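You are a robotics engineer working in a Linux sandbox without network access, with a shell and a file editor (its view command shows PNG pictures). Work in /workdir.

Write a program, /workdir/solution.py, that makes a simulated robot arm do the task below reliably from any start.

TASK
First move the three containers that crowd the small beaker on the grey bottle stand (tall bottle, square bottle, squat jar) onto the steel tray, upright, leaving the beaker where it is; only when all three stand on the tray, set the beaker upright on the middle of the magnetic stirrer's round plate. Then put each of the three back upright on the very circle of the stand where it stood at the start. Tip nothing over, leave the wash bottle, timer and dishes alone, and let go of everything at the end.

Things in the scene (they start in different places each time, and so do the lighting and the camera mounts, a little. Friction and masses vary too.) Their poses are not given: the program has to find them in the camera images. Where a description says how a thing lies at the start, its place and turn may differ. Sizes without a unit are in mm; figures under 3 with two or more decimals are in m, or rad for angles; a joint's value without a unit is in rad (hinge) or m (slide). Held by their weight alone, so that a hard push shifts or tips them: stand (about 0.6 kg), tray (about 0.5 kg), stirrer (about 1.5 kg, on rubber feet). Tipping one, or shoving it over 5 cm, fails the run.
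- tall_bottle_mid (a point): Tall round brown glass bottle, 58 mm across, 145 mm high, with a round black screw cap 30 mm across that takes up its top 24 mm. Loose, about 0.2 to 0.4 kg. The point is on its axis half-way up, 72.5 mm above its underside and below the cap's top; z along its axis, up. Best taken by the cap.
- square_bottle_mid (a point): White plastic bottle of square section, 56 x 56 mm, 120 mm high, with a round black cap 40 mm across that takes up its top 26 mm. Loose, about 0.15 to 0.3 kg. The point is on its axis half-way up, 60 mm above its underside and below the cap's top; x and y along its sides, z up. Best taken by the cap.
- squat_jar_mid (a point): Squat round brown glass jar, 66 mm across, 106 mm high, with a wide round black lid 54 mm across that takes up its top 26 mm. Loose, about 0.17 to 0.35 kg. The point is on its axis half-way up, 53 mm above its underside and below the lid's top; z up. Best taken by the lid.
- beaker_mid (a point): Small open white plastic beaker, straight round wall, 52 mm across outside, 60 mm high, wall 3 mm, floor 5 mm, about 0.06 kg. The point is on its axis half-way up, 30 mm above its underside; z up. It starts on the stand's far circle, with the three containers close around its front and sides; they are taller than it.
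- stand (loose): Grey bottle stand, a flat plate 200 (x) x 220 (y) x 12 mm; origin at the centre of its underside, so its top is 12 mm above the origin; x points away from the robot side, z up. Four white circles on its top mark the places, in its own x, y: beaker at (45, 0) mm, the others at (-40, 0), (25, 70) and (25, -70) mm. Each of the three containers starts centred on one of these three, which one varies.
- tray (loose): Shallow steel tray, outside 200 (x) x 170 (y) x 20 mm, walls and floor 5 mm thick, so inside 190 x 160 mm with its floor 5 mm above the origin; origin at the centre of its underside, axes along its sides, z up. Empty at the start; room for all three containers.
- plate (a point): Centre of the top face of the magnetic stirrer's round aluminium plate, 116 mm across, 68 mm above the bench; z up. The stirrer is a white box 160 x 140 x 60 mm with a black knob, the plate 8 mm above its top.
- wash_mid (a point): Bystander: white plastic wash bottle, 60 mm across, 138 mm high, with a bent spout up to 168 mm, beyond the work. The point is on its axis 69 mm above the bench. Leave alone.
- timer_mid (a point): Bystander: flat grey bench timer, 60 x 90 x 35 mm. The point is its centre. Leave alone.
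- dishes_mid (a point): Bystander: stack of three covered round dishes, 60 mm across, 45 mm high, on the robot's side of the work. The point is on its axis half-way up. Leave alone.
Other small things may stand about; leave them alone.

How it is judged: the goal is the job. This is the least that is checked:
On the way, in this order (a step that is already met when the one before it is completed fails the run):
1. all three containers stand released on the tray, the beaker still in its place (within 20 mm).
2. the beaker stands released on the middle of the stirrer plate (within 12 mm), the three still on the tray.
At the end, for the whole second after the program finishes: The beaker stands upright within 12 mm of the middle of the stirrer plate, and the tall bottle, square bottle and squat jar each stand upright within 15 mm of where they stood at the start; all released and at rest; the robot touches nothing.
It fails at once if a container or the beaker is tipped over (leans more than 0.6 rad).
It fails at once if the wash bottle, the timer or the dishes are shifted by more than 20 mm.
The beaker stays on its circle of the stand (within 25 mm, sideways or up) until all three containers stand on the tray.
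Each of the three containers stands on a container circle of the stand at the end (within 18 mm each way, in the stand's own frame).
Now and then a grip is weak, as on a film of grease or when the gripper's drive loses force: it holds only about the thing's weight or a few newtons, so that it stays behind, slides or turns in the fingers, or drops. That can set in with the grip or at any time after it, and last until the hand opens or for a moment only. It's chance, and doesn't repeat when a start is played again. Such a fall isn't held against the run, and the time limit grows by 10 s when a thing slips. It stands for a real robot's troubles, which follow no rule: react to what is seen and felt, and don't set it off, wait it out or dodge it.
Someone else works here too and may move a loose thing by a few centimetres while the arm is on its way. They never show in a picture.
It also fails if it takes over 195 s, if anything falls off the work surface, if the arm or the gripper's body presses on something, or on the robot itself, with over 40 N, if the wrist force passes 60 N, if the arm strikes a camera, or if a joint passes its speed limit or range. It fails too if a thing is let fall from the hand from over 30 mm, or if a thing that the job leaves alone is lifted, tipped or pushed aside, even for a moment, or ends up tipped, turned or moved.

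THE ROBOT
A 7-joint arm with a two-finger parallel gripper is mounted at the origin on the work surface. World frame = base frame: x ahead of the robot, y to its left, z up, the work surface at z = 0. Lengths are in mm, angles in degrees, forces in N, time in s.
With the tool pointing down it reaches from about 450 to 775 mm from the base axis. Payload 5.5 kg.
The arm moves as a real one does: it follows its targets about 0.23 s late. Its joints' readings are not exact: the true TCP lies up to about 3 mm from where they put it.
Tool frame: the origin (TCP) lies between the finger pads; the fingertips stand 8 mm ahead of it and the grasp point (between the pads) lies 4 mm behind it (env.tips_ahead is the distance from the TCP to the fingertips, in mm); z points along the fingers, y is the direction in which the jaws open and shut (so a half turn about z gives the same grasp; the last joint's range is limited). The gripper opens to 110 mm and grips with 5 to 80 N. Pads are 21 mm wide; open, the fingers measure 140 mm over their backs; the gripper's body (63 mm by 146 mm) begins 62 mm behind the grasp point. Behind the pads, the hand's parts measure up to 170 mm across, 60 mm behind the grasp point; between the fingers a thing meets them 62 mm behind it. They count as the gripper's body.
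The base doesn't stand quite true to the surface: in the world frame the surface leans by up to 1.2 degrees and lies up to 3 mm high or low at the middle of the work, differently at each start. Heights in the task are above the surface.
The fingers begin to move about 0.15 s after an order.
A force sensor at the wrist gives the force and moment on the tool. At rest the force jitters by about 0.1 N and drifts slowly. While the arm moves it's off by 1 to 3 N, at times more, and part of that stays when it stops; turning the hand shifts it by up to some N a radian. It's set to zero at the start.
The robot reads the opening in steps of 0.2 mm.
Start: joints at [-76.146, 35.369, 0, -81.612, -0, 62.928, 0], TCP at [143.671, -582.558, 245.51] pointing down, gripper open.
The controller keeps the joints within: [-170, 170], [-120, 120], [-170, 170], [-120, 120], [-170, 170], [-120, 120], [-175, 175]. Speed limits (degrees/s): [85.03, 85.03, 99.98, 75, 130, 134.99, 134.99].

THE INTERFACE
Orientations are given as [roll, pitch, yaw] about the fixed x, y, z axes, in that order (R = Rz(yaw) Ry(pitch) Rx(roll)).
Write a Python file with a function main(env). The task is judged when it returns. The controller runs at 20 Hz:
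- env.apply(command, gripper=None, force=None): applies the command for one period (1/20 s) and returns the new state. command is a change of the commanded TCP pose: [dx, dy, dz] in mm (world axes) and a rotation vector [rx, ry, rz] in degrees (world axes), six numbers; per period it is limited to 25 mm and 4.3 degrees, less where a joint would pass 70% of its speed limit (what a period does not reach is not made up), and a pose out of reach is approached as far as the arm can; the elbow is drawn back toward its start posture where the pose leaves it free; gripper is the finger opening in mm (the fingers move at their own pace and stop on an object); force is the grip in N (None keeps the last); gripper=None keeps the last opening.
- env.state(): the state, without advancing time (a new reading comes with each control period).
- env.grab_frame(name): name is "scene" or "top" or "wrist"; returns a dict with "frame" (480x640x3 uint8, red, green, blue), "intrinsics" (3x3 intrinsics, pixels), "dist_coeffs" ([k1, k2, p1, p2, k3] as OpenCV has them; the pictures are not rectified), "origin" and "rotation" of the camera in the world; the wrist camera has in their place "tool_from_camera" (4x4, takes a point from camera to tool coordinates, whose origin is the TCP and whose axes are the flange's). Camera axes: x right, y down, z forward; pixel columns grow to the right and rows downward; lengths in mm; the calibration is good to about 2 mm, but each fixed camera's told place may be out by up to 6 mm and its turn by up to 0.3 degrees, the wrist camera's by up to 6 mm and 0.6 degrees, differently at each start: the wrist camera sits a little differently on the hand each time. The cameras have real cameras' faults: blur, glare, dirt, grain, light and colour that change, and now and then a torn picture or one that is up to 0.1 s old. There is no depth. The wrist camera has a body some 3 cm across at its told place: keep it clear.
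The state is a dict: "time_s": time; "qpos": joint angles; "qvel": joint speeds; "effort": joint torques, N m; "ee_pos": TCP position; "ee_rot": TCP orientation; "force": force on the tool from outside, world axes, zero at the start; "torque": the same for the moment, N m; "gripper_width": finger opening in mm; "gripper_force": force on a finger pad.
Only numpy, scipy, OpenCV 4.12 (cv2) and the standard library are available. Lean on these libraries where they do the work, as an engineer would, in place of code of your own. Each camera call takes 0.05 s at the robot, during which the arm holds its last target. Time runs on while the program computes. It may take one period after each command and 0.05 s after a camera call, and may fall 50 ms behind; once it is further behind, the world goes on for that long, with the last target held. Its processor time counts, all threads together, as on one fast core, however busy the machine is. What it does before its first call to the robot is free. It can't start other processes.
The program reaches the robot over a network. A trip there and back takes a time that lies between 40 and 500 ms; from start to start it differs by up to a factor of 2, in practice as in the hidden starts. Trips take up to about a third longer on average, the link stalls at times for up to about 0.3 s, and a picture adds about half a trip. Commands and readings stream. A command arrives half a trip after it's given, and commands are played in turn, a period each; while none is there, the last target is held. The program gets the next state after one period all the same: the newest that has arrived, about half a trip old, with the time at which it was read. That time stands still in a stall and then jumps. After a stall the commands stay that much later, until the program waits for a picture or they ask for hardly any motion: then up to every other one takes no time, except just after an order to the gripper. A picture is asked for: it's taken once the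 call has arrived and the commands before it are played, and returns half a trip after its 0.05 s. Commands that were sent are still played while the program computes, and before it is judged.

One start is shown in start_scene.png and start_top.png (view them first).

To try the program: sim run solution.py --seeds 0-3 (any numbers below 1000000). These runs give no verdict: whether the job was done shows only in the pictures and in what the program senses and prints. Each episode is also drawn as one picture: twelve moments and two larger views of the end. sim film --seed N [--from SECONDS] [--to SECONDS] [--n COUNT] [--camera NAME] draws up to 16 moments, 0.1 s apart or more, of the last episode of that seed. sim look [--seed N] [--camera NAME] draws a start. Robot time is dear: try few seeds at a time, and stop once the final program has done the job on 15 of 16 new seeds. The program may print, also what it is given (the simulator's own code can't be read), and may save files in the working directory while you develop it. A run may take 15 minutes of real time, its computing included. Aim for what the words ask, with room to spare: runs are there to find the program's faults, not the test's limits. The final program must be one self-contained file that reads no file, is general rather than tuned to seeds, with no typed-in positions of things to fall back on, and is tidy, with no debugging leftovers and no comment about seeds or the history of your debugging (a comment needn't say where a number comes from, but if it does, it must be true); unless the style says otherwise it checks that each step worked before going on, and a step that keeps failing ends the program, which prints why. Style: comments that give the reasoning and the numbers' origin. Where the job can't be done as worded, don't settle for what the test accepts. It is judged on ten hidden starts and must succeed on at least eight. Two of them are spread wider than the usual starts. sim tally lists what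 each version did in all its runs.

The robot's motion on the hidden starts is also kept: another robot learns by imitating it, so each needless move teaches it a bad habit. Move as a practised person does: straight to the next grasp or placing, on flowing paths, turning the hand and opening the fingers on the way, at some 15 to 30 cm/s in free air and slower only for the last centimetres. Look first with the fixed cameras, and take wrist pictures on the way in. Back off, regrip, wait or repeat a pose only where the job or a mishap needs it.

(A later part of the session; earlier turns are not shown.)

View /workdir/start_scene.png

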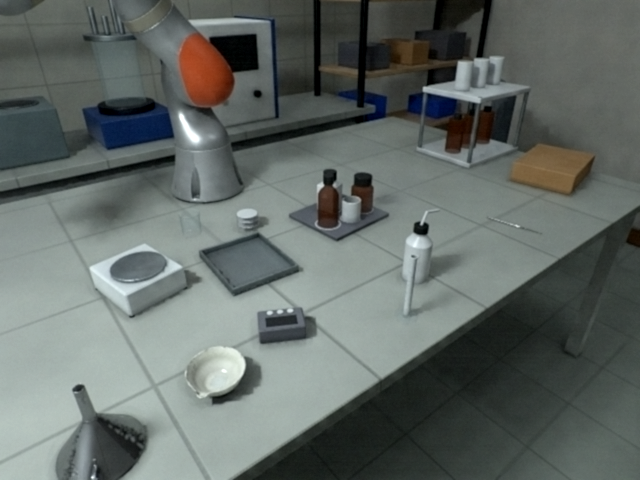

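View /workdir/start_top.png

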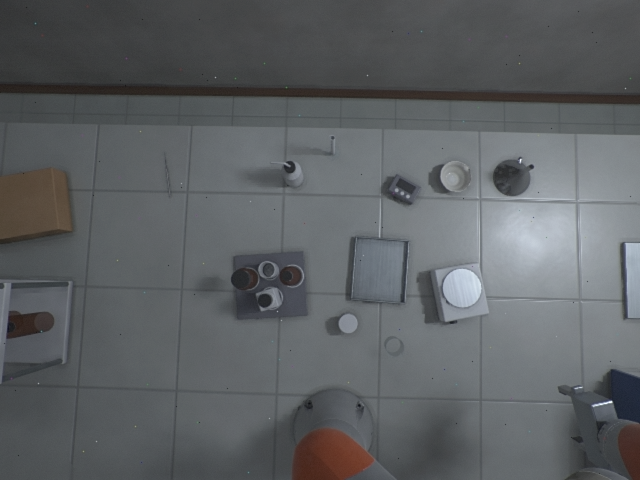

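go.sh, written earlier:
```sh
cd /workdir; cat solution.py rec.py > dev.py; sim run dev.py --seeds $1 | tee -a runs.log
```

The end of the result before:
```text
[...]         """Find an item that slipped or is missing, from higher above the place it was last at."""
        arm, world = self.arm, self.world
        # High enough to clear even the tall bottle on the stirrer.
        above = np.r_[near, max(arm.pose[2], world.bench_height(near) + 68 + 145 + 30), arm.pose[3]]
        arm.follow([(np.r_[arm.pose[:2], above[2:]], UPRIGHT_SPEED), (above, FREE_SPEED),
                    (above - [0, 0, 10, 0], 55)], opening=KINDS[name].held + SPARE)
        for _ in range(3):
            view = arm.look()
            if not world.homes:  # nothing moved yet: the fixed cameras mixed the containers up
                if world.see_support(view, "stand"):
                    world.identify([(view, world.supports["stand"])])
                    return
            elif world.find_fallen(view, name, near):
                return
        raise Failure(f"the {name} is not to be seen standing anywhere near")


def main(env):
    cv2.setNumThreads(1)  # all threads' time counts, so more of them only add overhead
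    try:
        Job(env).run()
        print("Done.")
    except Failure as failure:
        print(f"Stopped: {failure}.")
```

```bash
cd /workdir && sed -n 1,540p solution.py
```

```bash
cd /workdir && sed -n 541,1100p solution.py; cat ed.py; cat go.sh
```

```text
"""Clear the bottle stand onto the tray, set the beaker on the stirrer, put the containers back.

The fixed cameras find everything roughly. Each grasp and each placing is then aimed with a wrist
picture taken on the way in, so it is measured from the hand itself and follows whatever has been
moved meanwhile. All seeing is done by matching the known outlines to the edges in the pictures:
edges survive the changes of light and colour that thresholds do not.

Units: mm, s, N, and radians. A pose is (x, y, z, rotation vector); a hand pose is (x, y, z, yaw),
for the hand always points straight down. Sizes come from the task text unless a comment says not.
"""
import itertools
from collections import Counter, namedtuple

import cv2
import numpy as np
from scipy.optimize import least_squares
from scipy.spatial import ConvexHull
from scipy.spatial.transform import Rotation

# radius: of the circle round the footprint. held: diameter of the part that is gripped, which is
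# the top `cap` mm. depth: of the TCP below the top; with the fingertips 8 mm further down, they
# stop 7 mm short of a cap's lower edge and so clear of the shoulder.
Kind = namedtuple("Kind", "radius height held cap depth colour")
KINDS = {
    "tall bottle": Kind(29, 145, 30, 24, 9, "brown"),
    "square bottle": Kind(40, 120, 40, 26, 11, "white"),
    "squat jar": Kind(33, 106, 54, 26, 11, "brown"),
    "beaker": Kind(26, 60, 52, 60, 15, "white"),
    "wash bottle": Kind(30, 138, 30, 18, 0, "white"),  # its cap's size is read off the pictures
}
CONTAINERS = ["tall bottle", "square bottle", "squat jar"]  # tallest first: none towers by the hand
CIRCLES = np.array([[-40.0, 0], [25, 70], [25, -70]])
BEAKER_CIRCLE = np.array([45.0, 0])
FLOOR = {"stand": 12, "tray": 5, "stirrer": 68, "bench": 0}  # height of the face things stand on
TRAY_INSIDE = np.array([95.0, 80])  # half sizes
# Tray places, with +y pointing away from the stand. They leave 14 mm or more to walls and
# neighbours, or 8 mm where a corner of the square bottle happens to point at a wall.
TRAY_PLACES = {"tall bottle": (6, 37), "square bottle": (-47, -32), "squat jar": (47, -32)}

PERIOD = 0.05
REACH = (420, 775)  # from the base axis; the elbow meets its limit at 410 (see joint_angles)
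TIME_LIMIT = 185  # give up in good order before the 195 s are over
TRIES = 5  # per thing and destination
TIPS = 8  # fingertips ahead of the TCP
FINGER = 15  # thickness: 140 mm over the backs at 110 mm opening
BODY = 64  # hand's body behind the TCP: 60 mm behind the grasp point, which is 4 mm behind it
GRIP = 12  # the pads were felt to slide at 2.3 times this: 7 times the heaviest weight, under 30 N
SPARE = 22  # opening beyond what is gripped: 11 mm at each pad, several times the aim's error
FREE_SPEED, UPRIGHT_SPEED = 280, 180  # across; straight up or down beside other things


class Failure(Exception):
    """The job cannot go on."""


class Mishap(Exception):
    """One attempt went wrong; another may work."""


# ---------------------------------------------------------------------------------------- outlines
# An outline is an array with one row per edge point: its place (3), its tangent (3), and a
# flag that is 1 where it shows as a bright line, not as a step in colour. Loops run anticlockwise.

def rotation(pose):
    return cv2.Rodrigues(np.array(pose[3:], float))[0]


def to_world(pose, points):
    return np.asarray(points, float) @ rotation(pose).T + pose[:3]


def to_local(pose, points):
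    return (np.asarray(points, float) - pose[:3]) @ rotation(pose)


def flat_pose(x, y, z=0.0, yaw=0.0):
    return np.array([x, y, z, 0, 0, yaw], float)


def ring(radius, z, n=40, centre=(0, 0)):
    angle = np.arange(n) * 2 * np.pi / n
    c, s = np.cos(angle), np.sin(angle)
    return np.c_[centre[0] + radius * c, centre[1] + radius * s, np.full(n, z),
                 -s, c, np.zeros((n, 2))]


def line(a, b, n):
    a, b = np.asarray(a, float), np.asarray(b, float)
    points = np.linspace(a, b, n + 2)[1:-1]  # the ends are corners, where edges blur
    return np.c_[points, np.tile((b - a) / np.linalg.norm(b - a), (n, 1)), np.zeros(n)]


def rectangle(size_x, size_y, z, n=30, centre_x=0):
    corners = [(centre_x + i * size_x / 2, j * size_y / 2, z)
               for i, j in ((1, -1), (1, 1), (-1, 1), (-1, -1))]
    return np.vstack([line(corners[k - 1], corners[k], n) for k in range(4)])


def bright(outline):
    return np.c_[outline[:, :6], np.ones(len(outline))]


def facing(loop, eye):
    """Where the eye sees the upright wall below a loop from outside."""
    outward = np.c_[loop[:, 4], -loop[:, 3]]
    return np.sum((eye[:2] - loop[:, :2]) * outward, axis=1) > 0


def silhouette(loop, height, eye):
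    """A prism's outline follows its top, but its foot where the wall is in sight."""
    out = loop.copy()
    out[facing(loop, eye), 2] -= height
    return out


def support_outline(name, eye):
    """Outline of the stand, tray or stirrer as seen from `eye`, both in the thing's own frame."""
    if name == "stand":
        # The white circles' radii were measured in wrist pictures.
        marks = [ring(34.5, 12, 60, centre) for centre in CIRCLES] + [ring(27.7, 12, 40, BEAKER_CIRCLE)]
        return np.vstack([silhouette(rectangle(200, 220, 12), 12, eye), bright(np.vstack(marks))])
    if name == "tray":
        # The crest of the rounded rim gleams, but not on every side; hence its flanks as well.
        return np.vstack([bright(rectangle(195, 165, 19.5, 36)), rectangle(191, 161, 18.5, 18),
                          silhouette(rectangle(200, 170, 18, 18), 18, eye)])
    # The stirrer's origin is under its plate. The box's rounded top was measured in wrist pictures.
    return np.vstack([ring(58, 68, 96), rectangle(156, 140, 57, 24, centre_x=-10)])


def item_outline(name, eye):
    """Outline of an upright item about its foot. The top, where it is gripped, counts most."""
    kind = KINDS[name]
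    lower = ring(kind.held / 2, kind.height - kind.cap, 20)
    parts = [ring(kind.held / 2, kind.height), lower[facing(lower, eye)]]
    if name == "beaker":
        parts.append(bright(ring(24.5, 60, 20)))  # the middle of its 3 mm rim
    if name != "square bottle":
        side = np.array([-eye[1], eye[0], 0]) / np.linalg.norm(eye[:2]) * kind.radius
        parts += [line(s * side + [0, 0, 5], s * side + [0, 0, 0.65 * kind.height], 6)
                  for s in (1, -1)]
    return np.vstack(parts)


def pad_outline(opening):
    """The black pads' edges that the wrist camera sees, in the tool frame. The pads are 21 mm
    wide; their length (26 mm) and thickness (3 mm) were measured in wrist pictures."""
    parts = []
    for s in (1, -1):
        inner, outer = s * opening / 2, s * (opening / 2 + 3)
        corners = [(-10.5, outer, TIPS - 26), (-10.5, outer, TIPS), (-10.5, inner, TIPS),
                   (10.5, inner, TIPS), (10.5, inner, TIPS - 26)]
        parts += [line(a, b, n) for a, b, n in zip(corners, corners[1:], (8, 3, 16, 16))]
    return np.vstack(parts)


def grid(reach, step):
    """Level shifts that fill a disc."""
    line_ = step * np.arange(-int(reach / step), int(reach / step) + 1)
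    x, y = (a.ravel() for a in np.meshgrid(line_, line_))
    return np.c_[x, y, 0 * x][np.hypot(x, y) <= reach]


# ---------------------------------------------------------------------------------------- pictures

def sample(image, pixels):
    """Interpolate an image at pixels of shape (..., n, 2); zero outside it."""
    pixels = np.asarray(pixels, np.float32)
    values = cv2.remap(image, pixels.reshape(-1, *pixels.shape[-2:]), None, cv2.INTER_LINEAR)
    return values.reshape(pixels.shape[:-1] + image.shape[2:])


def edge_fields(log_image):
    """Edge directions as (cos, sin) of twice their angle, near 1 long on an edge, 0 in grain.

    The broad field suits a coarse search. The crisp one keeps only what stands out from the
    gradient around it, which tells a thing's own edge from the softer edge of its shadow.
    """
    gx = cv2.Sobel(log_image, cv2.CV_32F, 1, 0, scale=1 / 8)
    gy = cv2.Sobel(log_image, cv2.CV_32F, 0, 1, scale=1 / 8)
    mean = np.full((1, 3), 1 / 3, np.float32)
    xx, yy, xy = (cv2.transform(a * b, mean) for a, b in ((gx, gx), (gy, gy), (gx, gy)))
    energy = xx + yy + np.float32(1e-9)
    # Most of a picture is plain bench, so the median energy measures the grain.
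    floor = max(0.018 ** 2, 5 * float(np.median(energy[::8, ::8])))
    ridge = np.sqrt(energy)
    ridge = np.maximum(ridge - cv2.GaussianBlur(ridge, (0, 0), 1.6), 0)
    broad, crisp = 1 / (energy + floor), ridge / (ridge + floor ** 0.5) / energy
    return [cv2.GaussianBlur(cv2.merge([(xx - yy) * scale, 2 * xy * scale]), (0, 0), blur)
            for scale, blur in ((broad, 0.9), (crisp, 0.6))]


def line_field(log_image):
    """Like the edge fields, for bright lines some 5 px wide such as the tray's gleaming rim."""
    blur = 1.7
    grey = cv2.GaussianBlur(cv2.transform(log_image, np.full((1, 3), 1 / 3)), (0, 0), blur)
    xx, yy, xy = (cv2.Sobel(grey, cv2.CV_32F, *n, scale=1 / 4) for n in ((2, 0), (0, 2), (1, 1)))
    gx, gy = (cv2.Sobel(grey, cv2.CV_32F, *n, scale=1 / 8) for n in ((1, 0), (0, 1)))
    uneven = cv2.magnitude(xx - yy, 2 * xy) + np.float32(1e-9)
    # The sharpest downward bend, less the slope, which a mere edge has and a crest has not.
    crest = np.maximum((uneven - xx - yy) * (blur ** 2 / 2) - 0.6 * blur * cv2.magnitude(gx, gy), 0)
    scale = crest / (crest + 0.03) / uneven
    return cv2.GaussianBlur(cv2.merge([(yy - xx) * scale, -2 * xy * scale]), (0, 0), 0.8)


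def wanted(outline, normals):
    """What the merged edge and line fields should read where an outline has these normals."""
    x, y = normals.T
    doubled, is_line = np.c_[x * x - y * y, 2 * x * y], outline[:, 6:]
    return np.c_[doubled * (1 - is_line), doubled * is_line].astype(np.float32)


class View:
    """One rectified picture and the place it was taken from."""

    def __init__(self, shot, axes, origin):
        self.K, self.axes, self.origin = shot["intrinsics"], axes, np.asarray(origin, float)
        rectified = cv2.undistort(shot["frame"], self.K, shot["dist_coeffs"])
        smooth = cv2.GaussianBlur(rectified.astype(np.float32), (0, 0), 0.7)
        # The logarithm of the ratio to the bench's colour takes out exposure and tint;
        # the offset keeps the grain in black parts from being blown up.
        bench = np.median(smooth[::8, ::8], axis=(0, 1)) + 1
        self.log = cv2.log(cv2.transform(smooth, np.c_[np.diag(1 / bench), [0.15] * 3] / 1.15))
        broad, crisp = edge_fields(self.log)
        lines = line_field(self.log)
        self.broad = cv2.merge([broad, cv2.GaussianBlur(lines, (0, 0), 1.5)])
        self.crisp = cv2.merge([crisp, lines])
        self.clear = np.zeros(smooth.shape[:2], np.uint8)  # 1 where the scene can be seen
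        self.clear[8:-8, 8:-8] = 1

    def project(self, points):
        c = (points - self.origin) @ self.axes
        return c[..., :2] / np.maximum(c[..., 2:], 1) * self.K.diagonal()[:2] + self.K[:2, 2]

    def edges(self, outline, pose):
        """World places of an outline's points and their normals in the picture."""
        points = to_world(pose, outline[:, :3])
        along = self.project(to_world(pose, outline[:, :3] + outline[:, 3:6])) - self.project(points)
        along /= np.linalg.norm(along, axis=1, keepdims=True) + 1e-9
        return points, np.c_[-along[:, 1], along[:, 0]]

    def without(self, solids):
        """The mask `clear` less what convex solids (sets of world points) cover."""
        mask = self.clear.copy()
        for points in solids:
            hull = cv2.convexHull(np.clip(self.project(points), -4e3, 4e3).astype(np.int32))
            cv2.fillConvexPoly(mask, hull, 0)
            cv2.polylines(mask, [hull], True, 0, 7)
        return mask

    def agreement(self, outline, pose, shifts, crisp=False):
        """For each shift of the pose, how much of the outline lies along edges."""
        points, normals = self.edges(outline, pose)
        # Single precision and separate coordinates: this is where the time goes.
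        seen = ((points - self.origin) @ self.axes @ self.K.T).astype(np.float32)
        moved = (shifts @ self.axes @ self.K.T).astype(np.float32)
        u, v, depth = (seen[:, k] + moved[:, k, None] for k in range(3))
        found = cv2.remap(self.crisp if crisp else self.broad, u / depth, v / depth, cv2.INTER_LINEAR)
        return found.reshape(len(shifts), -1) @ wanted(outline, normals).ravel() / len(points)

    def search(self, outline, pose, reach, step, turns=(0,), lifts=(0,), crisp=False):
        """Best (score, pose) on a grid round a pose."""
        shifts = grid(reach, step)
        found = []
        for turn, lift in itertools.product(turns, lifts):
            start = pose + flat_pose(0, 0, lift, turn)
            scores = self.agreement(outline, start, shifts, crisp)
            found.append((scores.max(), start + flat_pose(*shifts[scores.argmax()])))
        return max(found, key=lambda f: f[0])

    def fit(self, outline, pose, prior, spread, windows=(2.5, 1.5)):
        """Draw a pose onto the nearest edges, looked for within each of `windows` pixels in turn.

        `prior` and `spread` say what is known beforehand; a spread of 0 holds that part fixed.
        Returns the pose and the share of the outline that ended within a pixel of an edge.
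        """
        spread = np.asarray(spread, float)
        free = spread > 0
        pose = pose.copy()
        for window in windows:
            points, normals = self.edges(outline, pose)
            pixels = self.project(points)
            steps = np.arange(-window, window + 0.1, 0.25)
            across = sample(self.crisp, pixels[:, None] + steps[:, None] * normals[:, None])
            strength = np.maximum(np.sum(across * wanted(outline, normals)[:, None], axis=2), 0)
            # The middle of the strongest ridge, the nearer one being preferred.
            peak = steps[np.argmax(strength * np.exp(-0.5 * (steps / window) ** 2), axis=1)]
            ridge = strength * (np.abs(steps - peak[:, None]) <= 1)
            offsets = ridge @ steps / (ridge.sum(axis=1) + 1e-9)
            targets = pixels + offsets[:, None] * normals
            weight = np.minimum(ridge.max(axis=1) / 0.4, 1)

            def errors(values):
                pose[free] = values
                return np.sum((self.project(to_world(pose, outline[:, :3])) - targets) * normals, 1)

            def residuals(values, scale=0.4 * window):
                # The arctangent caps the pull of points that caught the wrong edge.
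                return np.r_[weight * scale * np.arctan(errors(values) / scale),
                             (values - prior[free]) / spread[free]]

            left = errors(least_squares(residuals, pose[free], x_scale=spread[free], method="lm",
                                        ftol=1e-3).x)
        return pose, float(np.mean((np.abs(left) < 1) & (weight > 0.4)))

    def fit_height(self, outline, pose, prior, known):
        """Fit all six parts of a pose; `known` if `prior`'s height and lean were measured."""
        # Unmeasured, the bench may be 14 mm off at the ends of the work and lean by 0.02.
        rise, lean = (5, 0.002) if known else (10, 0.008)
        # Height shows only in size, so search along the line of sight; near ties go to the prior.
        ray = self.origin - to_world(pose, outline[:, :3].mean(axis=0))
        found = []
        for lift in np.arange(-14, 15, 2):
            lifted = pose + flat_pose(*lift * ray / ray[2])
            score, lifted = self.search(outline, lifted, 8, 1, crisp=True)
            found.append((score - 0.02 * (lift / rise) ** 2, lifted))
        _, pose = max(found, key=lambda f: f[0])
        return self.fit(outline, pose, prior, [50, 50, rise, lean, lean, 0.5])[0]

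    def in_sight(self, outline, pose, solids=()):
        """The part of an outline that neither the hand nor the solids hide."""
        pixels = self.project(to_world(pose, outline[:, :3]))
        return outline[sample(self.without(solids), pixels) > 0]

    def item_scores(self, name, pose, shifts):
        """How much the picture looks like the item standing at each shift of `pose`."""
        kind = KINDS[name]
        eye = to_local(pose, self.origin)
        score = self.agreement(item_outline(name, eye), pose, shifts)

        def colours(points):
            log = sample(self.log, self.project(to_world(pose, points) + shifts[:, None]))
            brown = np.clip((log[..., 0] - log[..., 1:].mean(axis=-1)) / 0.25, 0, 1)
            return log.mean(axis=-1), brown

        if name == "beaker":
            light, _ = colours(ring(24.5, 60, n=16)[:, :3])
            return score + 0.4 * np.clip(1 + light / 0.6, 0, 1).mean(axis=1)
        light, brown = colours(ring(0.35 * kind.held, kind.height, n=12)[:, :3])
        score += 0.4 * (np.clip(-light / 0.6, 0, 1) - brown).mean(axis=1)
        shoulder = ring(25, 0.65 * kind.height, n=16)
        light, brown = colours(shoulder[facing(shoulder, eye) | (np.hypot(*eye[:2]) < 50), :3])
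        if kind.colour == "brown":
            return score + 0.3 * brown.mean(axis=1)
        return score + 0.3 * (np.clip(1 + light / 0.6, 0, 1) - brown).mean(axis=1)

    def candidates(self, outline, yaws, count):
        """The best (score, pose) matches of a flat outline anywhere the arm can work."""
        step = 3.0  # about one pixel of the top camera
        x, y = np.meshgrid(np.arange(200, 1000, step), np.arange(-780, 780, step), indexing="ij")
        plan = np.stack([x, y, np.full_like(x, outline[:, 2].mean())], axis=-1)
        field, _ = edge_fields(sample(self.log, self.project(plan)))
        half = int(np.linalg.norm(outline[:, :2], axis=1).max() / step) + 2
        maps = []
        for yaw in yaws:
            pose = flat_pose(0, 0, 0, yaw)
            i, j = (np.round(to_world(pose, outline[:, :3])[:, :2] / step).astype(int) + half).T
            template = np.zeros((2 * half + 1, 2 * half + 1, 2), np.float32)
            # Rows run along x and columns along y, so a tangent (x, y) has the normal (x, -y).
            normals = to_world(pose, outline[:, 3:6])[:, :2] * [1, -1]
            template[i, j] = wanted(outline, normals)[:, :2] / len(outline)
            maps.append(cv2.matchTemplate(field, template, cv2.TM_CCORR))
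        score, which = np.max(maps, axis=0), np.argmax(maps, axis=0)
        found = []
        for _ in range(count):
            i, j = np.unravel_index(score.argmax(), score.shape)
            middle = plan[i + half, j + half]
            found.append((score[i, j], flat_pose(middle[0], middle[1], 0, yaws[which[i, j]])))
            cv2.circle(score, (int(j), int(i)), 15, -1.0, -1)
        return found


def from_rpy(degrees):
    return Rotation.from_euler("xyz", degrees, degrees=True).as_matrix()


def fixed_view(shot):
    return View(shot, from_rpy(shot["rotation"]), shot["origin"])


def calibrate_wrist(shot, opening):
    """True (axes, origin) of the wrist camera in the tool frame, or None if the picture is bad.

    The pads are always in the picture at a known place. Fitting them takes out the mount's error
    of up to 6 mm and 0.6 degrees right where it matters, between the fingers.
    """
    told = shot["tool_from_camera"]
    view = View(shot, told[:3, :3], np.zeros(3))
    outline = pad_outline(opening)
    outline[:, :3] -= told[:3, 3]
    _, pose = view.search(outline, np.zeros(6), 9, 0.5, lifts=np.arange(-7, 8), crisp=True)
    pose, share = view.fit(outline, pose, np.zeros(6), [4] * 3 + [0.005] * 3)
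    if share < 0.6:
        return None
    return rotation(pose).T @ told[:3, :3], told[:3, 3] + to_local(pose, np.zeros(3))


# ------------------------------------------------------------------------------------------- world

class World:
    """What is known of the scene. Items are kept in the frame of the support they stand on,
    so they follow it when it is moved or measured anew."""

    def __init__(self):
        self.supports = {}  # name: pose
        self.heights = {}  # support: its heights as measured by the wrist camera
        self.items = {}  # name: (support, xy); a held item is not listed
        self.homes = {}  # container: xy on the stand to which it goes back
        self.wash = None  # xy of the wash bottle

    # -- from the fixed cameras

    def survey(self, top, scene):
        """Find everything roughly; False if the pictures do not show it."""
        yaws = np.radians(np.arange(-36, 37, 4))
        templates = {
            "stand": np.vstack([rectangle(200, 220, 12)]
                               + [ring(35, 12, 16, c) for c in CIRCLES]),
            "tray": rectangle(200, 170, 20),
            "stirrer": support_outline("stirrer", None),
        }
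        options = []
        for name, outline in templates.items():
            # At the scene camera's slant, the bench's lean and the mounts' errors add up to as
            # much as 40 mm, so each camera looks for itself round what the other proposes.
            pairs = [(found, scene.search(outline[::2], found[1], 45, 3))
                     for found in top.candidates(outline, yaws, 5)]
            if name != "stand":  # bright things can drown in the glare from above
                pairs += [(top.search(outline[::2], found[1], 45, 3), found)
                          for found in scene.candidates(outline, yaws, 3)]
            options.append([])
            for (above, top_pose), (aside, scene_pose) in pairs:
                score = above + aside
                if name == "stand":  # its outline is partly hidden, but its load gives it away
                    foot = self.foot(name, (0, 0), top_pose)
                    score += np.mean([top.item_scores(item, foot, grid(110, 4)).max()
                                      for item in ("squat jar", "beaker")]) - 0.5
                options[-1].append((score, top_pose if above > 0.35 else scene_pose, scene_pose))
        # The outlines are much alike, but no two things can share a place.
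        apart = [c for c in itertools.product(*options)
                 if all(np.hypot(*(a[1] - b[1])[:2]) > 150 for a, b in itertools.combinations(c, 2))]
        best = max(apart, key=lambda c: sum(option[0] for option in c), default=None)
        if best is None or min(option[0] for option in best) < 0.85:
            return False

        def sharpen(view, outline, pose):
            """The broad match takes a shadow's edge as gladly as the thing's own."""
            return view.search(outline, pose, 24, 1.5, np.radians(np.arange(-3, 4)), crisp=True)[1]

        self.supports = {name: sharpen(top, outline, option[1])
                         for (name, outline), option in zip(templates.items(), best)}
        self.items["beaker"] = ("stand", BEAKER_CIRCLE)
        self.identify([(top, self.supports["stand"]),
                       (scene, sharpen(scene, templates["stand"], best[0][2]))])
        self.find_wash_bottle(top, scene)
        return True

    def identify(self, views):
        """Tell which container stands at which circle, from (view, stand pose) pairs."""
        shifts = grid(45, 2.5)  # wide: a container does not always start centred on its circle
        best = {}
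        for name, (k, circle) in itertools.product(CONTAINERS, enumerate(CIRCLES)):
            scores = sum(view.item_scores(name, self.foot("stand", circle, pose),
                                          shifts @ rotation(pose).T) for view, pose in views)
            places = circle + shifts[:, :2]
            # The shade inside the beaker can pass for a cap.
            scores[np.linalg.norm(places - BEAKER_CIRCLE, axis=1) < 45] = -1
            best[name, k] = scores.max(), places[scores.argmax()]
        order = max(itertools.permutations(range(3)),
                    key=lambda ks: sum(best[pair][0] for pair in zip(CONTAINERS, ks)))
        for name, k in zip(CONTAINERS, order):
            self.items[name] = ("stand", best[name, k][1])

    def find_wash_bottle(self, top, scene):
        """It is the one bystander that is tall and near enough to be in the hand's way."""
        near, far = grid(6, 2), grid(30, 3)
        found = [(top.item_scores("wash bottle", pose, near).max()
                  + scene.item_scores("wash bottle", pose, far).max(), pose[:2])
                 for _, pose in top.candidates(ring(15, 138, n=24), [0], 15)
                 if np.linalg.norm(pose[:2] - self.supports["stand"][:2]) > 130]
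        self.wash = max(found, key=lambda f: f[0], default=(0, None))[1]

    # -- from the wrist camera

    def see_support(self, view, name):
        """Measure a support anew, following a move of up to 66 mm; False if it is not seen."""
        prior = self.supports[name].copy()
        heights = self.heights.setdefault(name, [])
        if not heights:
            prior[2] = self.bench_height(prior[:2])
        level = [50, 50, 0, 0, 0, 0.5]  # spreads that leave only the place and the turn free

        def refine(pose):
            outline = support_outline(name, to_local(pose, view.origin))
            visible = view.in_sight(outline, pose)
            if len(visible) < 0.15 * len(outline):
                return 0, pose, None
            _, pose = view.search(visible, pose, 14, 1.3, np.radians(np.arange(-2, 3)), crisp=True)
            pose, _ = view.fit(visible, pose, pose, level)
            height = None
            if len(heights) < 5:
                # A partial view gives a poor height now and then; the median of five does not.
                pose = view.fit_height(visible, pose, prior, known=bool(heights))
                height, pose[2] = pose[2], np.median(heights + [pose[2]])
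                _, pose = view.search(visible, pose, 8, 1, crisp=True)
                pose, _ = view.fit(visible, pose, pose, level)
            return view.agreement(outline, pose, np.zeros((1, 3)), crisp=True)[0], pose, height

        # Try both that it has stayed and that it lies where a coarse search puts it.
        outline = support_outline(name, to_local(prior, view.origin))
        _, rough = view.search(outline[::3], prior, 66, 3, np.radians(np.arange(-15, 16, 2.5)))
        found = [refine(prior)]
        if np.hypot(*(rough - found[0][1])[:2]) > 4 or abs(rough[5] - found[0][1][5]) > 0.04:
            found.append(refine(rough))
        score, pose, height = max(found, key=lambda f: f[0])
        solids = [self.solid(item, pose if on == name else None)
                  for item, (on, _) in self.items.items()]
        visible = view.in_sight(support_outline(name, to_local(pose, view.origin)), pose, solids)
        if score <= 0 or len(visible) < 25 or view.fit(visible, pose, pose, level, (1.5,))[1] < 0.45:
            return False
        if height is not None:
            heights.append(height)
        self.supports[name] = pose
        return True

    def see_item(self, view, name, reach, least=0.4):
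        """Measure an item anew near its last place; False unless the share `least` of its
        outline is found there."""
        support, xy = self.items[name]
        foot = self.foot(support, xy)
        shifts = grid(reach, 2) @ rotation(foot).T
        scores = view.item_scores(name, foot, shifts)
        foot[:3] += shifts[scores.argmax()]
        outline = item_outline(name, to_local(foot, view.origin))
        _, foot = view.search(outline, foot, 6, 0.5, crisp=True)
        foot, share = view.fit(outline, foot, foot, [20, 20, 0, 0, 0, 0])
        if scores.max() < 0.7 or share < least:
            return False
        self.items[name] = (support, to_local(self.supports[support], foot[:3])[:2])
        return True
```

```text
    def find_fallen(self, view, name, near):
        """Look for an item that left the hand near a place, on whatever lies below."""
        self.supports["bench"] = flat_pose(*near, self.bench_height(near))
        taken = [self.foot(*place)[:2] for item, place in self.items.items() if item != name]
        taken += [] if self.wash is None else [self.wash]
        found = []
        for support in self.supports:
            foot = self.foot(support, to_local(self.supports[support], [*near, 0])[:2])
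            shifts = grid(130, 2.5) @ rotation(foot).T
            free = self.under(foot[:3] + shifts) == support
            for other in taken:  # their caps look much the same
                free &= np.hypot(*(foot[:2] + shifts[:, :2] - other).T) > 50
            shifts = shifts[free]
            if len(shifts):
                scores = view.item_scores(name, foot, shifts)
                place = to_local(self.supports[support], foot[:3] + shifts[scores.argmax()])
                found.append((scores.max(), support, place[:2]))
        self.items[name] = max(found, key=lambda f: f[0])[1:]
        return self.see_item(view, name, 6, least=0.5)

    # -- geometry

    def bench_height(self, xy):
        """Best guess from the heights measured so far: a plane that lies within 3 mm of zero at
        the middle of the work and leans by up to 1.2 degrees (the spreads of the priors)."""
        middle = np.mean([self.supports[n][:2] for n in ("stand", "tray", "stirrer")], axis=0)
        poses = [self.supports[n] for n, heights in self.heights.items() if heights]
        rows = [[1, *(p[:2] - middle)] for p in poses] + list(np.diag([1 / 2, 1 / 0.01, 1 / 0.01]))
        plane = np.linalg.lstsq(rows, [p[2] for p in poses] + [0, 0, 0], rcond=None)[0]
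        return plane @ [1, *(xy - middle)]

    def under(self, points):
        """Name of the support below each world point."""
        names = np.full(len(points), "bench", object)
        for name, half in (("stand", (100, 110)), ("tray", (100, 85)), ("stirrer", (78, 70))):
            names[np.all(np.abs(to_local(self.supports[name], points)[:, :2]) < half, axis=1)] = name
        return names

    def foot(self, support, xy, pose=None):
        """Pose of the foot of an item standing at `xy` on a support."""
        pose = self.supports[support] if pose is None else pose
        return np.r_[to_world(pose, [*xy, FLOOR[support]]), pose[3:]]

    def grasp_point(self, name, support, xy):
        kind = KINDS[name]
        return to_world(self.foot(support, xy), [0, 0, kind.height - kind.depth])

    def solid(self, name, support_pose=None):
        return to_world(self.foot(*self.items[name], support_pose), item_solid(name))

    def obstacles(self, skip=None, items=None):
        """Upright cylinders (x, y, radius, top) round the things the hand must keep off."""
        found = []
        for name, place in (items or self.items).items():
            if name != skip:
                kind, (x, y, z) = KINDS[name], self.foot(*place)[:3]
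                found += [(x, y, kind.radius, z + kind.height - (name != "beaker") * kind.cap),
                          (x, y, kind.held / 2, z + kind.height)]
        for x, y in itertools.product((-48, 32), (-35, 35)):  # four cover the stirrer's box
            found.append((*to_world(self.supports["stirrer"], [x, y, 0])[:2], 54,
                          self.supports["stirrer"][2] + 68))
        if self.wash is not None:
            # The spout reaches some 60 mm out in the pictures, and may point any way.
            found.append((*self.wash, 65, self.bench_height(self.wash) + 168))
        return np.array(found)

    def planned_place(self, name):
        tray = self.supports["tray"]
        away = -np.sign(to_local(tray, self.supports["stand"][:3])[1]) or 1
        return np.array(TRAY_PLACES[name]) * [1, away]

    def tray_place(self, name):
        """The container's planned place, or the nearest with room if that one is crowded."""
        planned = self.planned_place(name)
        places = planned + grid(130, 2)[:, :2]
        gaps = [np.min(TRAY_INSIDE - np.abs(places), axis=1) + 6]  # a wall is the lesser danger
        gaps += [np.linalg.norm(places - xy, axis=1) - KINDS[other].radius
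                 for other, (support, xy) in self.items.items()
                 if support == "tray" and other != name]
        room = np.minimum(np.min(gaps, axis=0) - KINDS[name].radius, 14)
        out = np.hypot(*to_world(self.supports["tray"], np.c_[places, 0 * room])[:, :2].T)
        room -= np.abs(out - np.clip(out, *REACH))
        return places[np.argmax(room - 0.02 * np.linalg.norm(places - planned, axis=1))]

    def note_home(self, name):
        """Fix where a container goes back to: on its circle (18 mm each way) and where it stood
        (15 mm). These are one spot unless it started off-centre; then it takes the spot that
        meets both with the most to spare, and the circle's middle if no spot meets both."""
        start = self.items[name][1]
        circle = min(CIRCLES, key=lambda c: np.linalg.norm(c - start))
        places = start + grid(20, 0.25)[:, :2]
        spare = np.minimum(15 - np.linalg.norm(places - start, axis=1),
                           18 - np.abs(places - circle).max(axis=1))
        self.homes[name] = places[spare.argmax()] if spare.max() > -2 else circle  # 2: sight's error
        if np.linalg.norm(start - circle) > 8:
            print(f"The {name} starts {np.linalg.norm(start - circle):.0f} mm off its circle and "
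                  f"goes back {np.linalg.norm(self.homes[name] - circle):.0f} mm off it.")

    def is_placed(self, name, support):
        """Whether an item was last seen where it belongs on that support, with room to spare."""
        where, xy = self.items[name]
        if where != support:
            return False
        if support == "tray":
            return bool(np.all(np.abs(xy) < TRAY_INSIDE - min(KINDS[name].radius, 33)))
        return np.linalg.norm(xy - self.goal(name, support)) < 7

    def goal(self, name, support):
        if support == "tray":
            return self.tray_place(name)
        return self.homes[name] if support == "stand" else np.zeros(2)


def item_solid(name):
    """Points round an item, about its foot."""
    kind = KINDS[name]
    levels = ((kind.radius, 0), (kind.radius, kind.height - kind.cap), (kind.held / 2, kind.height))
    return np.vstack([ring(radius, z, n=12)[:, :3] for radius, z in levels])


# ------------------------------------------------------------------------------------------ motion

def joint_angles(path):
    """Joints 1, 2, 4, 6 and 7 along a path of hand poses. The links are those of a KUKA iiwa 14
    (shoulder 360 high, arms 420 and 400); with 275.5 from wrist to TCP they give the start pose."""
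    bearing = np.arctan2(path[:, 1], path[:, 0])
    out, up = np.hypot(path[:, 0], path[:, 1]), path[:, 2] + 275.5 - 360
    elbow = np.arccos(np.clip((out ** 2 + up ** 2 - 420 ** 2 - 400 ** 2) / (2 * 420 * 400), -1, 1))
    shoulder = np.arctan2(out, up) - np.arctan2(400 * np.sin(elbow), 420 + 400 * np.cos(elbow))
    return np.c_[bearing, shoulder, -elbow, np.pi - shoulder - elbow, np.pi + bearing - path[:, 3]]


def timed(start, legs):
    """Hand poses, one per period, along straight legs (pose, speed), with corners rounded."""
    # The controller clips at 70 % of the joints' speed limits; stay under that.
    limits = 0.6 * np.radians([85, 85, 75, 135, 135])
    poses, times = [start[None]], [[0.0]]
    for end, speed in legs:
        leg = np.linspace(poses[-1][-1], end, 9)
        steps = np.maximum(np.linalg.norm(np.diff(leg[:, :3], axis=0), axis=1) / speed,
                           np.max(np.abs(np.diff(joint_angles(leg), axis=0)) / limits, axis=1))
        poses.append(leg[1:])
        times.append(times[-1][-1] + np.cumsum(steps + 1e-6))
    poses, times = np.vstack(poses), np.concatenate(times)
    # A sliding mean over half a second eases the start, the stop and each corner.
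    kernel = np.hanning(11)[1:-1]
    ticks = PERIOD * np.arange(2 - len(kernel), np.ceil(times[-1] / PERIOD) + len(kernel))
    return np.array([np.convolve(np.interp(ticks, times, column), kernel / kernel.sum(), "valid")
                     for column in poses.T]).T


def route(start, end, parts, obstacles, floor):
    """Legs from one hand pose to another: direct in plan, and a taut string over what is between.

    `parts` are upright cylinders (radius, depth below the TCP) round the hand and its load.
    Staying low keeps the way short, and a fall too, should the grip give way.
    """
    path = np.linspace(start, end, 41)
    # Bend round the base where the straight line would leave the arm's reach.
    out = np.hypot(path[:, 0], path[:, 1])
    path[:, :2] *= np.maximum(1, min(450, out[0], out[-1]) / out)[:, None]
    way = np.r_[0, np.cumsum(np.linalg.norm(np.diff(path[:, :2], axis=0), axis=1) + 1e-3)]
    need = np.full(len(path), floor + max(depth for _, depth in parts))
    for (x, y, size, top), (radius, depth) in itertools.product(obstacles, parts):
        gap = np.hypot(path[:, 0] - x, path[:, 1] - y) - size - radius
        # Keep 25 mm off, except from a close neighbour at either end while drawing away from it.
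        keep = np.clip(np.minimum(gap[0] + 0.3 * way, gap[-1] + 0.3 * (way[-1] - way)) - 1, 0, 25)
        close = np.convolve(gap < keep, np.ones(3), "same") > 0
        need[close] = np.maximum(need[close], top + depth + 30)  # rounding cuts some 15 of the 30
    need[0], need[-1] = max(need[0], start[2]), max(need[-1], end[2])
    corners = ConvexHull(np.vstack([np.c_[way, need], [[0, -1e3], [way[-1], -1e3]]])).vertices
    corners = np.sort(corners[corners < len(path)])
    path[:, 2] = np.interp(way, way[corners], need[corners])
    return ([(path[0], UPRIGHT_SPEED)] + [(pose, FREE_SPEED) for pose in path[1:]]
            + [(end, UPRIGHT_SPEED)])


def hand_clearance(point, yaws, opening, obstacles):
    """Least level gap between the hand at a grasp and the obstacles, for each yaw."""
    # Boxes (x, y, half sizes, underside above the TCP): fingers, body, wrist camera. The camera
    # is at its told place, 3 cm across, plus 6 mm of error all round.
    boxes = [(0, 0, 12, opening / 2 + FINGER, -TIPS), (0, 0, 32, 85, BODY), (-74, -17, 21, 21, 108)]
    gaps = [np.full(len(yaws), np.inf)]
    for (ox, oy, size, top), (x, y, half_x, half_y, low) in itertools.product(obstacles, boxes):
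        if top + 8 > point[2] + low:
            dx, dy = ox - point[0], oy - point[1]
            # Pointing down, the tool's y axis is its x axis turned clockwise.
            tx, ty = dx * np.cos(yaws) + dy * np.sin(yaws), dx * np.sin(yaws) - dy * np.cos(yaws)
            gaps.append(np.hypot(np.maximum(np.abs(tx - x) - half_x, 0),
                                 np.maximum(np.abs(ty - y) - half_y, 0)) - size)
    return np.min(gaps, axis=0)


class Arm:
    """Streams hand poses to the robot and keeps the last commanded one in `pose`."""

    def __init__(self, env):
        self.env = env
        self.state = env.state()
        self.pose = np.r_[self.state["ee_pos"], np.radians(self.state["ee_rot"][2] % 360)]
        self.opening = None
        self.mount = None  # (axes, origin) of the wrist camera in the tool frame

    @property
    def width(self):
        return self.state["gripper_width"]

    @property
    def force(self):
        """Upward force on the hand."""
        return self.state["force"][2]

    def step(self, pose=None, opening=None):
        change = np.zeros(4) if pose is None else pose - self.pose
        self.pose = self.pose + change
        self.state = self.env.apply([*change[:3], 0, 0, np.degrees(change[3])], gripper=opening,
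                                    force=None if opening is None else GRIP)

    def follow(self, legs, stop=lambda: False, opening=None):
        """Move along the legs; False if `stop` cut the move short. The fingers go to `opening`
        half way, when they are clear of what they held and not yet at the next thing."""
        path = timed(self.pose, legs)
        for k, pose in enumerate(path):
            change = pose - self.pose
            self.step(pose, opening if k == len(path) // 2 else None)
            if stop():
                for share in (0.6, 0.25):  # brake without a jolt
                    self.step(self.pose + share * change)
                return False
        return True

    def wait(self, done, seconds):
        """Hold still until `done`; False if that takes longer than `seconds`."""
        for _ in range(round(seconds / PERIOD)):
            if done():
                return True
            self.step()
        return done()

    def look(self, held=None):
        """A wrist picture, with the hand and what it holds masked out."""
        self.step()
        for _ in range(2):  # the arm trails its commands, and motion blurs the picture
            shot = self.env.grab_frame("wrist")
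            self.state = self.env.state()
            behind = self.state["ee_pos"] - self.pose[:3]
            if np.hypot(*behind[:2]) < 2 and abs(behind[2]) < 4:
                break
        else:  # it is at rest by now, so the controller must have cut a command short
            self.pose[:3], behind = self.state["ee_pos"], np.zeros(3)
        # The picture is older than the state; trials put the arm 0.9 times as far behind again.
        tool, tcp = from_rpy(self.state["ee_rot"]), self.state["ee_pos"] + 0.9 * behind
        view = View(shot, tool @ self.mount[0], tcp + tool @ self.mount[1])
        solids = [np.array(list(itertools.product(
            (-12, 12), (s * self.width / 2, s * (self.width / 2 + FINGER)), (TIPS, -BODY))))
            @ tool.T + tcp for s in (1, -1)]
        if held:
            solids.append(item_solid(held) + tcp - [0, 0, KINDS[held].height - KINDS[held].depth])
        view.clear = view.without(solids)
        view.clear[390:] = 0  # the hand's body shows in the rows below
        view.broad, view.crisp = (cv2.copyTo(f, view.clear) for f in (view.broad, view.crisp))
        return view


# --------------------------------------------------------------------------------------------- job

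class Job:
    def __init__(self, env):
        self.env, self.arm, self.world = env, Arm(env), World()
        self.tries = Counter()
        self.yaws = {}  # item: the hand's yaw when it was last gripped

    def run(self):
        self.prepare()
        self.move_all(CONTAINERS, "tray")
        self.move_all(["beaker"], "stirrer")
        # Last in, first out: no container then has to be lifted over another on the tray.
        while self.move_all(CONTAINERS[::-1], "stand"):
            self.withdraw()

    def prepare(self):
        for _ in range(TRIES):
            self.arm.mount = calibrate_wrist(self.env.grab_frame("wrist"), self.arm.width)
            if self.arm.mount:
                break
        else:
            raise Failure("the wrist camera does not show the finger pads")
        for _ in range(TRIES):
            if self.world.survey(*(fixed_view(self.env.grab_frame(n)) for n in ("top", "scene"))):
                return
        raise Failure("the fixed cameras do not show the stand, the tray and the stirrer")

    def move_all(self, names, support):
        """Bring the items to the support, going on until all were last seen in their places.
        Returns whether there was anything to do."""
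        worked = False
        while todo := [name for name in names if not self.world.is_placed(name, support)]:
            name, worked = todo[0], True
            self.tries[name, support] += 1
            if self.tries[name, support] > TRIES or self.arm.state["time_s"] > TIME_LIMIT:
                raise Failure(f"out of tries or time bringing the {name} to the {support}")
            try:
                self.pick(name, support)
                self.place(name, support)
            except Mishap as mishap:
                print(f"{self.arm.state['time_s']:.1f} s: {mishap}")
        return worked

    def travel(self, end, held=None, opening=None, stop=lambda: False):
        arm, world = self.arm, self.world
        if np.hypot(*end[:2]) > REACH[1] + 25:
            raise Failure("the place to go to is out of reach")
        parts = [(max(arm.width, opening or 0) / 2 + FINGER + 2, TIPS), (95, -BODY)]
        if held:
            parts.append((KINDS[held].radius, KINDS[held].height - KINDS[held].depth))
        # Of the small things not looked for, the dishes (45 mm) are the highest within the work.
        floor = max(world.bench_height(p[:2]) for p in (arm.pose, end)) + 45 + 22
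        # Sink in slowly at the end, so that the sideways motion has died down for the picture.
        legs = route(arm.pose, end + [0, 0, 14, 0], parts, world.obstacles(), floor) + [(end, 55)]
        return arm.follow(legs, stop, opening)

    def choose_yaw(self, name, destination, opening):
        """The least turn of the hand that leaves it room both at the grasp and at the placing.

        The load is then never turned, and the way back is made at the yaw of the way out: the
        square bottle fits back in as it stood, and what is left of the camera's error cancels.
        """
        world = self.world
        grasps = [(world.grasp_point(name, *place), opening, world.obstacles(skip=name))
                  for place in (world.items[name], (destination, world.goal(name, destination)))]
        if destination == "tray":
            # The jar comes last and has the least room, so turn for it now, once and for all.
            jar, full = CONTAINERS[-1], {n: ("tray", world.planned_place(n)) for n in CONTAINERS}
            grasps.append((world.grasp_point(jar, *full[jar]), KINDS[jar].held + SPARE,
                           world.obstacles(jar, full)))
        turns = np.arange(-180, 181, 3)
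        yaws = self.yaws.get(name, self.arm.pose[3]) + np.radians(turns)
        cost = np.abs(turns) / 10  # 10 degrees of turn are worth 1 mm of the 12 mm of room wanted
        for point, width, obstacles in grasps:
            last_joint = np.degrees(np.abs(np.pi + np.arctan2(point[1], point[0]) - yaws))
            cost += np.maximum(12 - hand_clearance(point, yaws, width, obstacles), 0)
            cost += np.maximum(last_joint - 115, 0) / 5 + 1e3 * (last_joint > 160)  # it ends at 175
        return yaws[cost.argmin()]

    def inspect(self, support, names=(), held=None):
        """Measure a support and what stands on it; False unless it and all of `names` are seen."""
        world = self.world
        for _ in range(3):  # a picture may be torn
            view = self.arm.look(held)
            if support != "bench" and not world.see_support(view, support):
                continue
            for item in [i for i, (on, _) in world.items.items() if on == support and i not in names]:
                world.see_item(view, item, 20, least=0.65)  # only where it is in full sight
            if all([world.see_item(view, name, 50) for name in names]):
                return True
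        return False

    def pick(self, name, destination):
        arm, world, kind = self.arm, self.world, KINDS[name]
        opening = kind.held + SPARE
        # Look from 45 mm over the top, or 65 mm while the height there is but a guess.
        above = kind.depth + TIPS + (45 if world.heights else 65)
        hover = world.grasp_point(name, *world.items[name]) + [0, 0, above]
        self.travel(np.r_[hover, self.choose_yaw(name, destination, opening)], opening=opening)
        if not self.inspect(world.items[name][0], [name]):
            self.recover(name, hover[:2])
            raise Mishap(f"the {name} was not where it had been seen")
        if name in CONTAINERS and name not in world.homes:
            world.note_home(name)
        grasp = np.r_[world.grasp_point(name, *world.items[name]),
                      self.choose_yaw(name, destination, opening)]
        # Come into line while still above everything near, then go straight down.
        lined_up = grasp + [0, 0, kind.depth + TIPS + 25, 0]
        if np.hypot(*(grasp - arm.pose)[:2]) > 20 or abs(grasp[3] - arm.pose[3]) > 0.2:
            lined_up[2] = arm.pose[2]
        rest = arm.force
        if not arm.follow([(lined_up, UPRIGHT_SPEED), (grasp + [0, 0, 20, 0], 150), (grasp, 80)],
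                          stop=lambda: arm.force - rest > 10):
            raise Mishap(f"the hand met something on the way down to the {name}")
        self.grip(name, opening)
        self.yaws[name] = grasp[3]

    def grip(self, name, opening):
        arm, size = self.arm, KINDS[name].held
        for _ in range(2):  # the fingers are quicker than the arm, which is still sinking
            arm.step()
        arm.step(opening=0)

        def firm():
            return abs(arm.width - size) < 3 and arm.state["gripper_force"] > GRIP / 2

        arm.wait(lambda: firm() or arm.width < size - 5, 1.5)
        if not firm():
            felt = f"{arm.width:.0f} mm and {arm.state['gripper_force']:.0f} N"
            self.release(opening)
            raise Mishap(f"the grip on the {name} came to {felt}")

    def place(self, name, support):
        arm, world, kind = self.arm, self.world, KINDS[name]
        del world.items[name]
        lost_at = []

        def lost():
            if arm.width < kind.held - 5 and not lost_at:
                lost_at.append(arm.state["ee_pos"][:2])
            return bool(lost_at)

        for _ in range(TRIES):
            # Look as late as can be, for things may be moved while the arm is on its way: with
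            # the foot 32 mm up, it clears the tray's rim (15) on a bench 11 mm higher than thought.
            hover = world.grasp_point(name, support, world.goal(name, support)) + [0, 0, 32]
            arrived = self.travel(np.r_[hover, arm.pose[3]], held=name, stop=lost)
            seen = arrived and self.inspect(support, held=name)
            if arrived and not seen and not lost():  # from higher up the load hides less
                arm.follow([(arm.pose + [0, 0, 80, 0], UPRIGHT_SPEED)], stop=lost)
                seen = self.inspect(support, held=name)
            if lost():
                break
            if not seen:
                raise Failure(f"the {support} is not to be seen")
            goal = world.goal(name, support)
            landed = self.set_down(name, support, goal, lost)
            if lost():
                break
            # On the tray there is more than 8 mm of room all round; the other places have 12 or 15.
            xy = to_local(world.supports[support], arm.state["ee_pos"])[:2]
            if landed and np.linalg.norm(xy - goal) < (8 if support == "tray" else 5):
                self.release(kind.held + 16)
                world.items[name] = (support, xy)
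                return
            print(f"{arm.state['time_s']:.1f} s: the {name} did not come down where it should")
        else:
            raise Failure(f"the {name} cannot be set down on the {support}")
        self.recover(name, lost_at[0])
        raise Mishap(f"the {name} slipped from the hand")

    def set_down(self, name, support, xy, lost):
        """Lower the held item until it is felt to stand, and see whether the support stayed put."""
        arm, world = self.arm, self.world
        down = np.r_[world.grasp_point(name, support, xy), arm.pose[3]]
        rest = arm.force
        # Come into line above the tray's rim. The feeling comes too late to stop the move,
        # so aim just 1.5 mm into the surface; the pads give way by that much.
        over = np.clip(arm.pose[2] - down[2], 22, 26)
        arm.follow([(down + [0, 0, over, 0], 100), (down + [0, 0, 8, 0], 90),
                    (down - [0, 0, 1.5, 0], 40)], stop=lambda: arm.force - rest > 8 or lost())
        arm.wait(lambda: False, 0.1)
        self.inspect(support, held=name)

        def landed():
            return arm.force - rest > 2.5  # above the sensor's drift, below a weight and its friction

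        # Not there yet: creep on at 8 mm/s, slowly enough for the link's delay.
        while not landed() and not lost() and arm.pose[2] > down[2] - 18:
            arm.step(arm.pose - [0, 0, 0.4, 0])
        return landed()

    def release(self, opening):
        arm = self.arm
        enough = min(max(arm.width + 5, opening - 10), opening - 1)
        arm.step(opening=opening)
        if not arm.wait(lambda: arm.width > enough, 3):
            raise Failure("the fingers do not open")

    def withdraw(self):
        """Draw the hand up to where the camera has all three containers in sight, and check them."""
        world, yaw = self.world, self.arm.pose[3]
        middle = np.mean([world.foot("stand", xy)[:3] for xy in world.homes.values()], axis=0)
        # The camera sits on the hand's -x side, and the fingers hide what lies on the other.
        over = middle + [40 * np.cos(yaw), 40 * np.sin(yaw), KINDS["tall bottle"].height + 110]
        over[:2] *= np.clip(np.hypot(*over[:2]), *REACH) / np.hypot(*over[:2])
        self.travel(np.r_[over, yaw])
        if not self.inspect("stand", CONTAINERS):
            raise Failure("not all three containers are to be seen standing on the stand")

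    def recover(self, name, near):
        """Find an item that slipped or is missing, from higher above the place it was last at."""
        arm, world = self.arm, self.world
        # High enough to clear even the tall bottle on the stirrer.
        above = np.r_[near, max(arm.pose[2], world.bench_height(near) + 68 + 145 + 30), arm.pose[3]]
        arm.follow([(np.r_[arm.pose[:2], above[2:]], UPRIGHT_SPEED), (above, FREE_SPEED),
                    (above - [0, 0, 10, 0], 55)], opening=KINDS[name].held + SPARE)
        for _ in range(3):
            view = arm.look()
            if not world.homes:  # nothing moved yet: the fixed cameras mixed the containers up
                if world.see_support(view, "stand"):
                    world.identify([(view, world.supports["stand"])])
                    return
            elif world.find_fallen(view, name, near):
                return
        raise Failure(f"the {name} is not to be seen standing anywhere near")


def main(env):
    cv2.setNumThreads(1)  # all threads' time counts, so more of them only add overhead
    try:
        Job(env).run()
        print("Done.")
    except Failure as failure:
        print(f"Stopped: {failure}.")
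s=open('/workdir/solution.py').read()
def rep(a,b,new):
    global s
    i=s.index(a);j=s.index(b,i);s=s[:i]+new+s[j:]
def sub(a,b):
    global s
    assert a in s,a
    s=s.replace(a,b)
def save(): open('/workdir/solution.py','w').write(s)
cd /workdir; cat solution.py rec.py > dev.py; sim run dev.py --seeds $1 | tee -a runs.log
```

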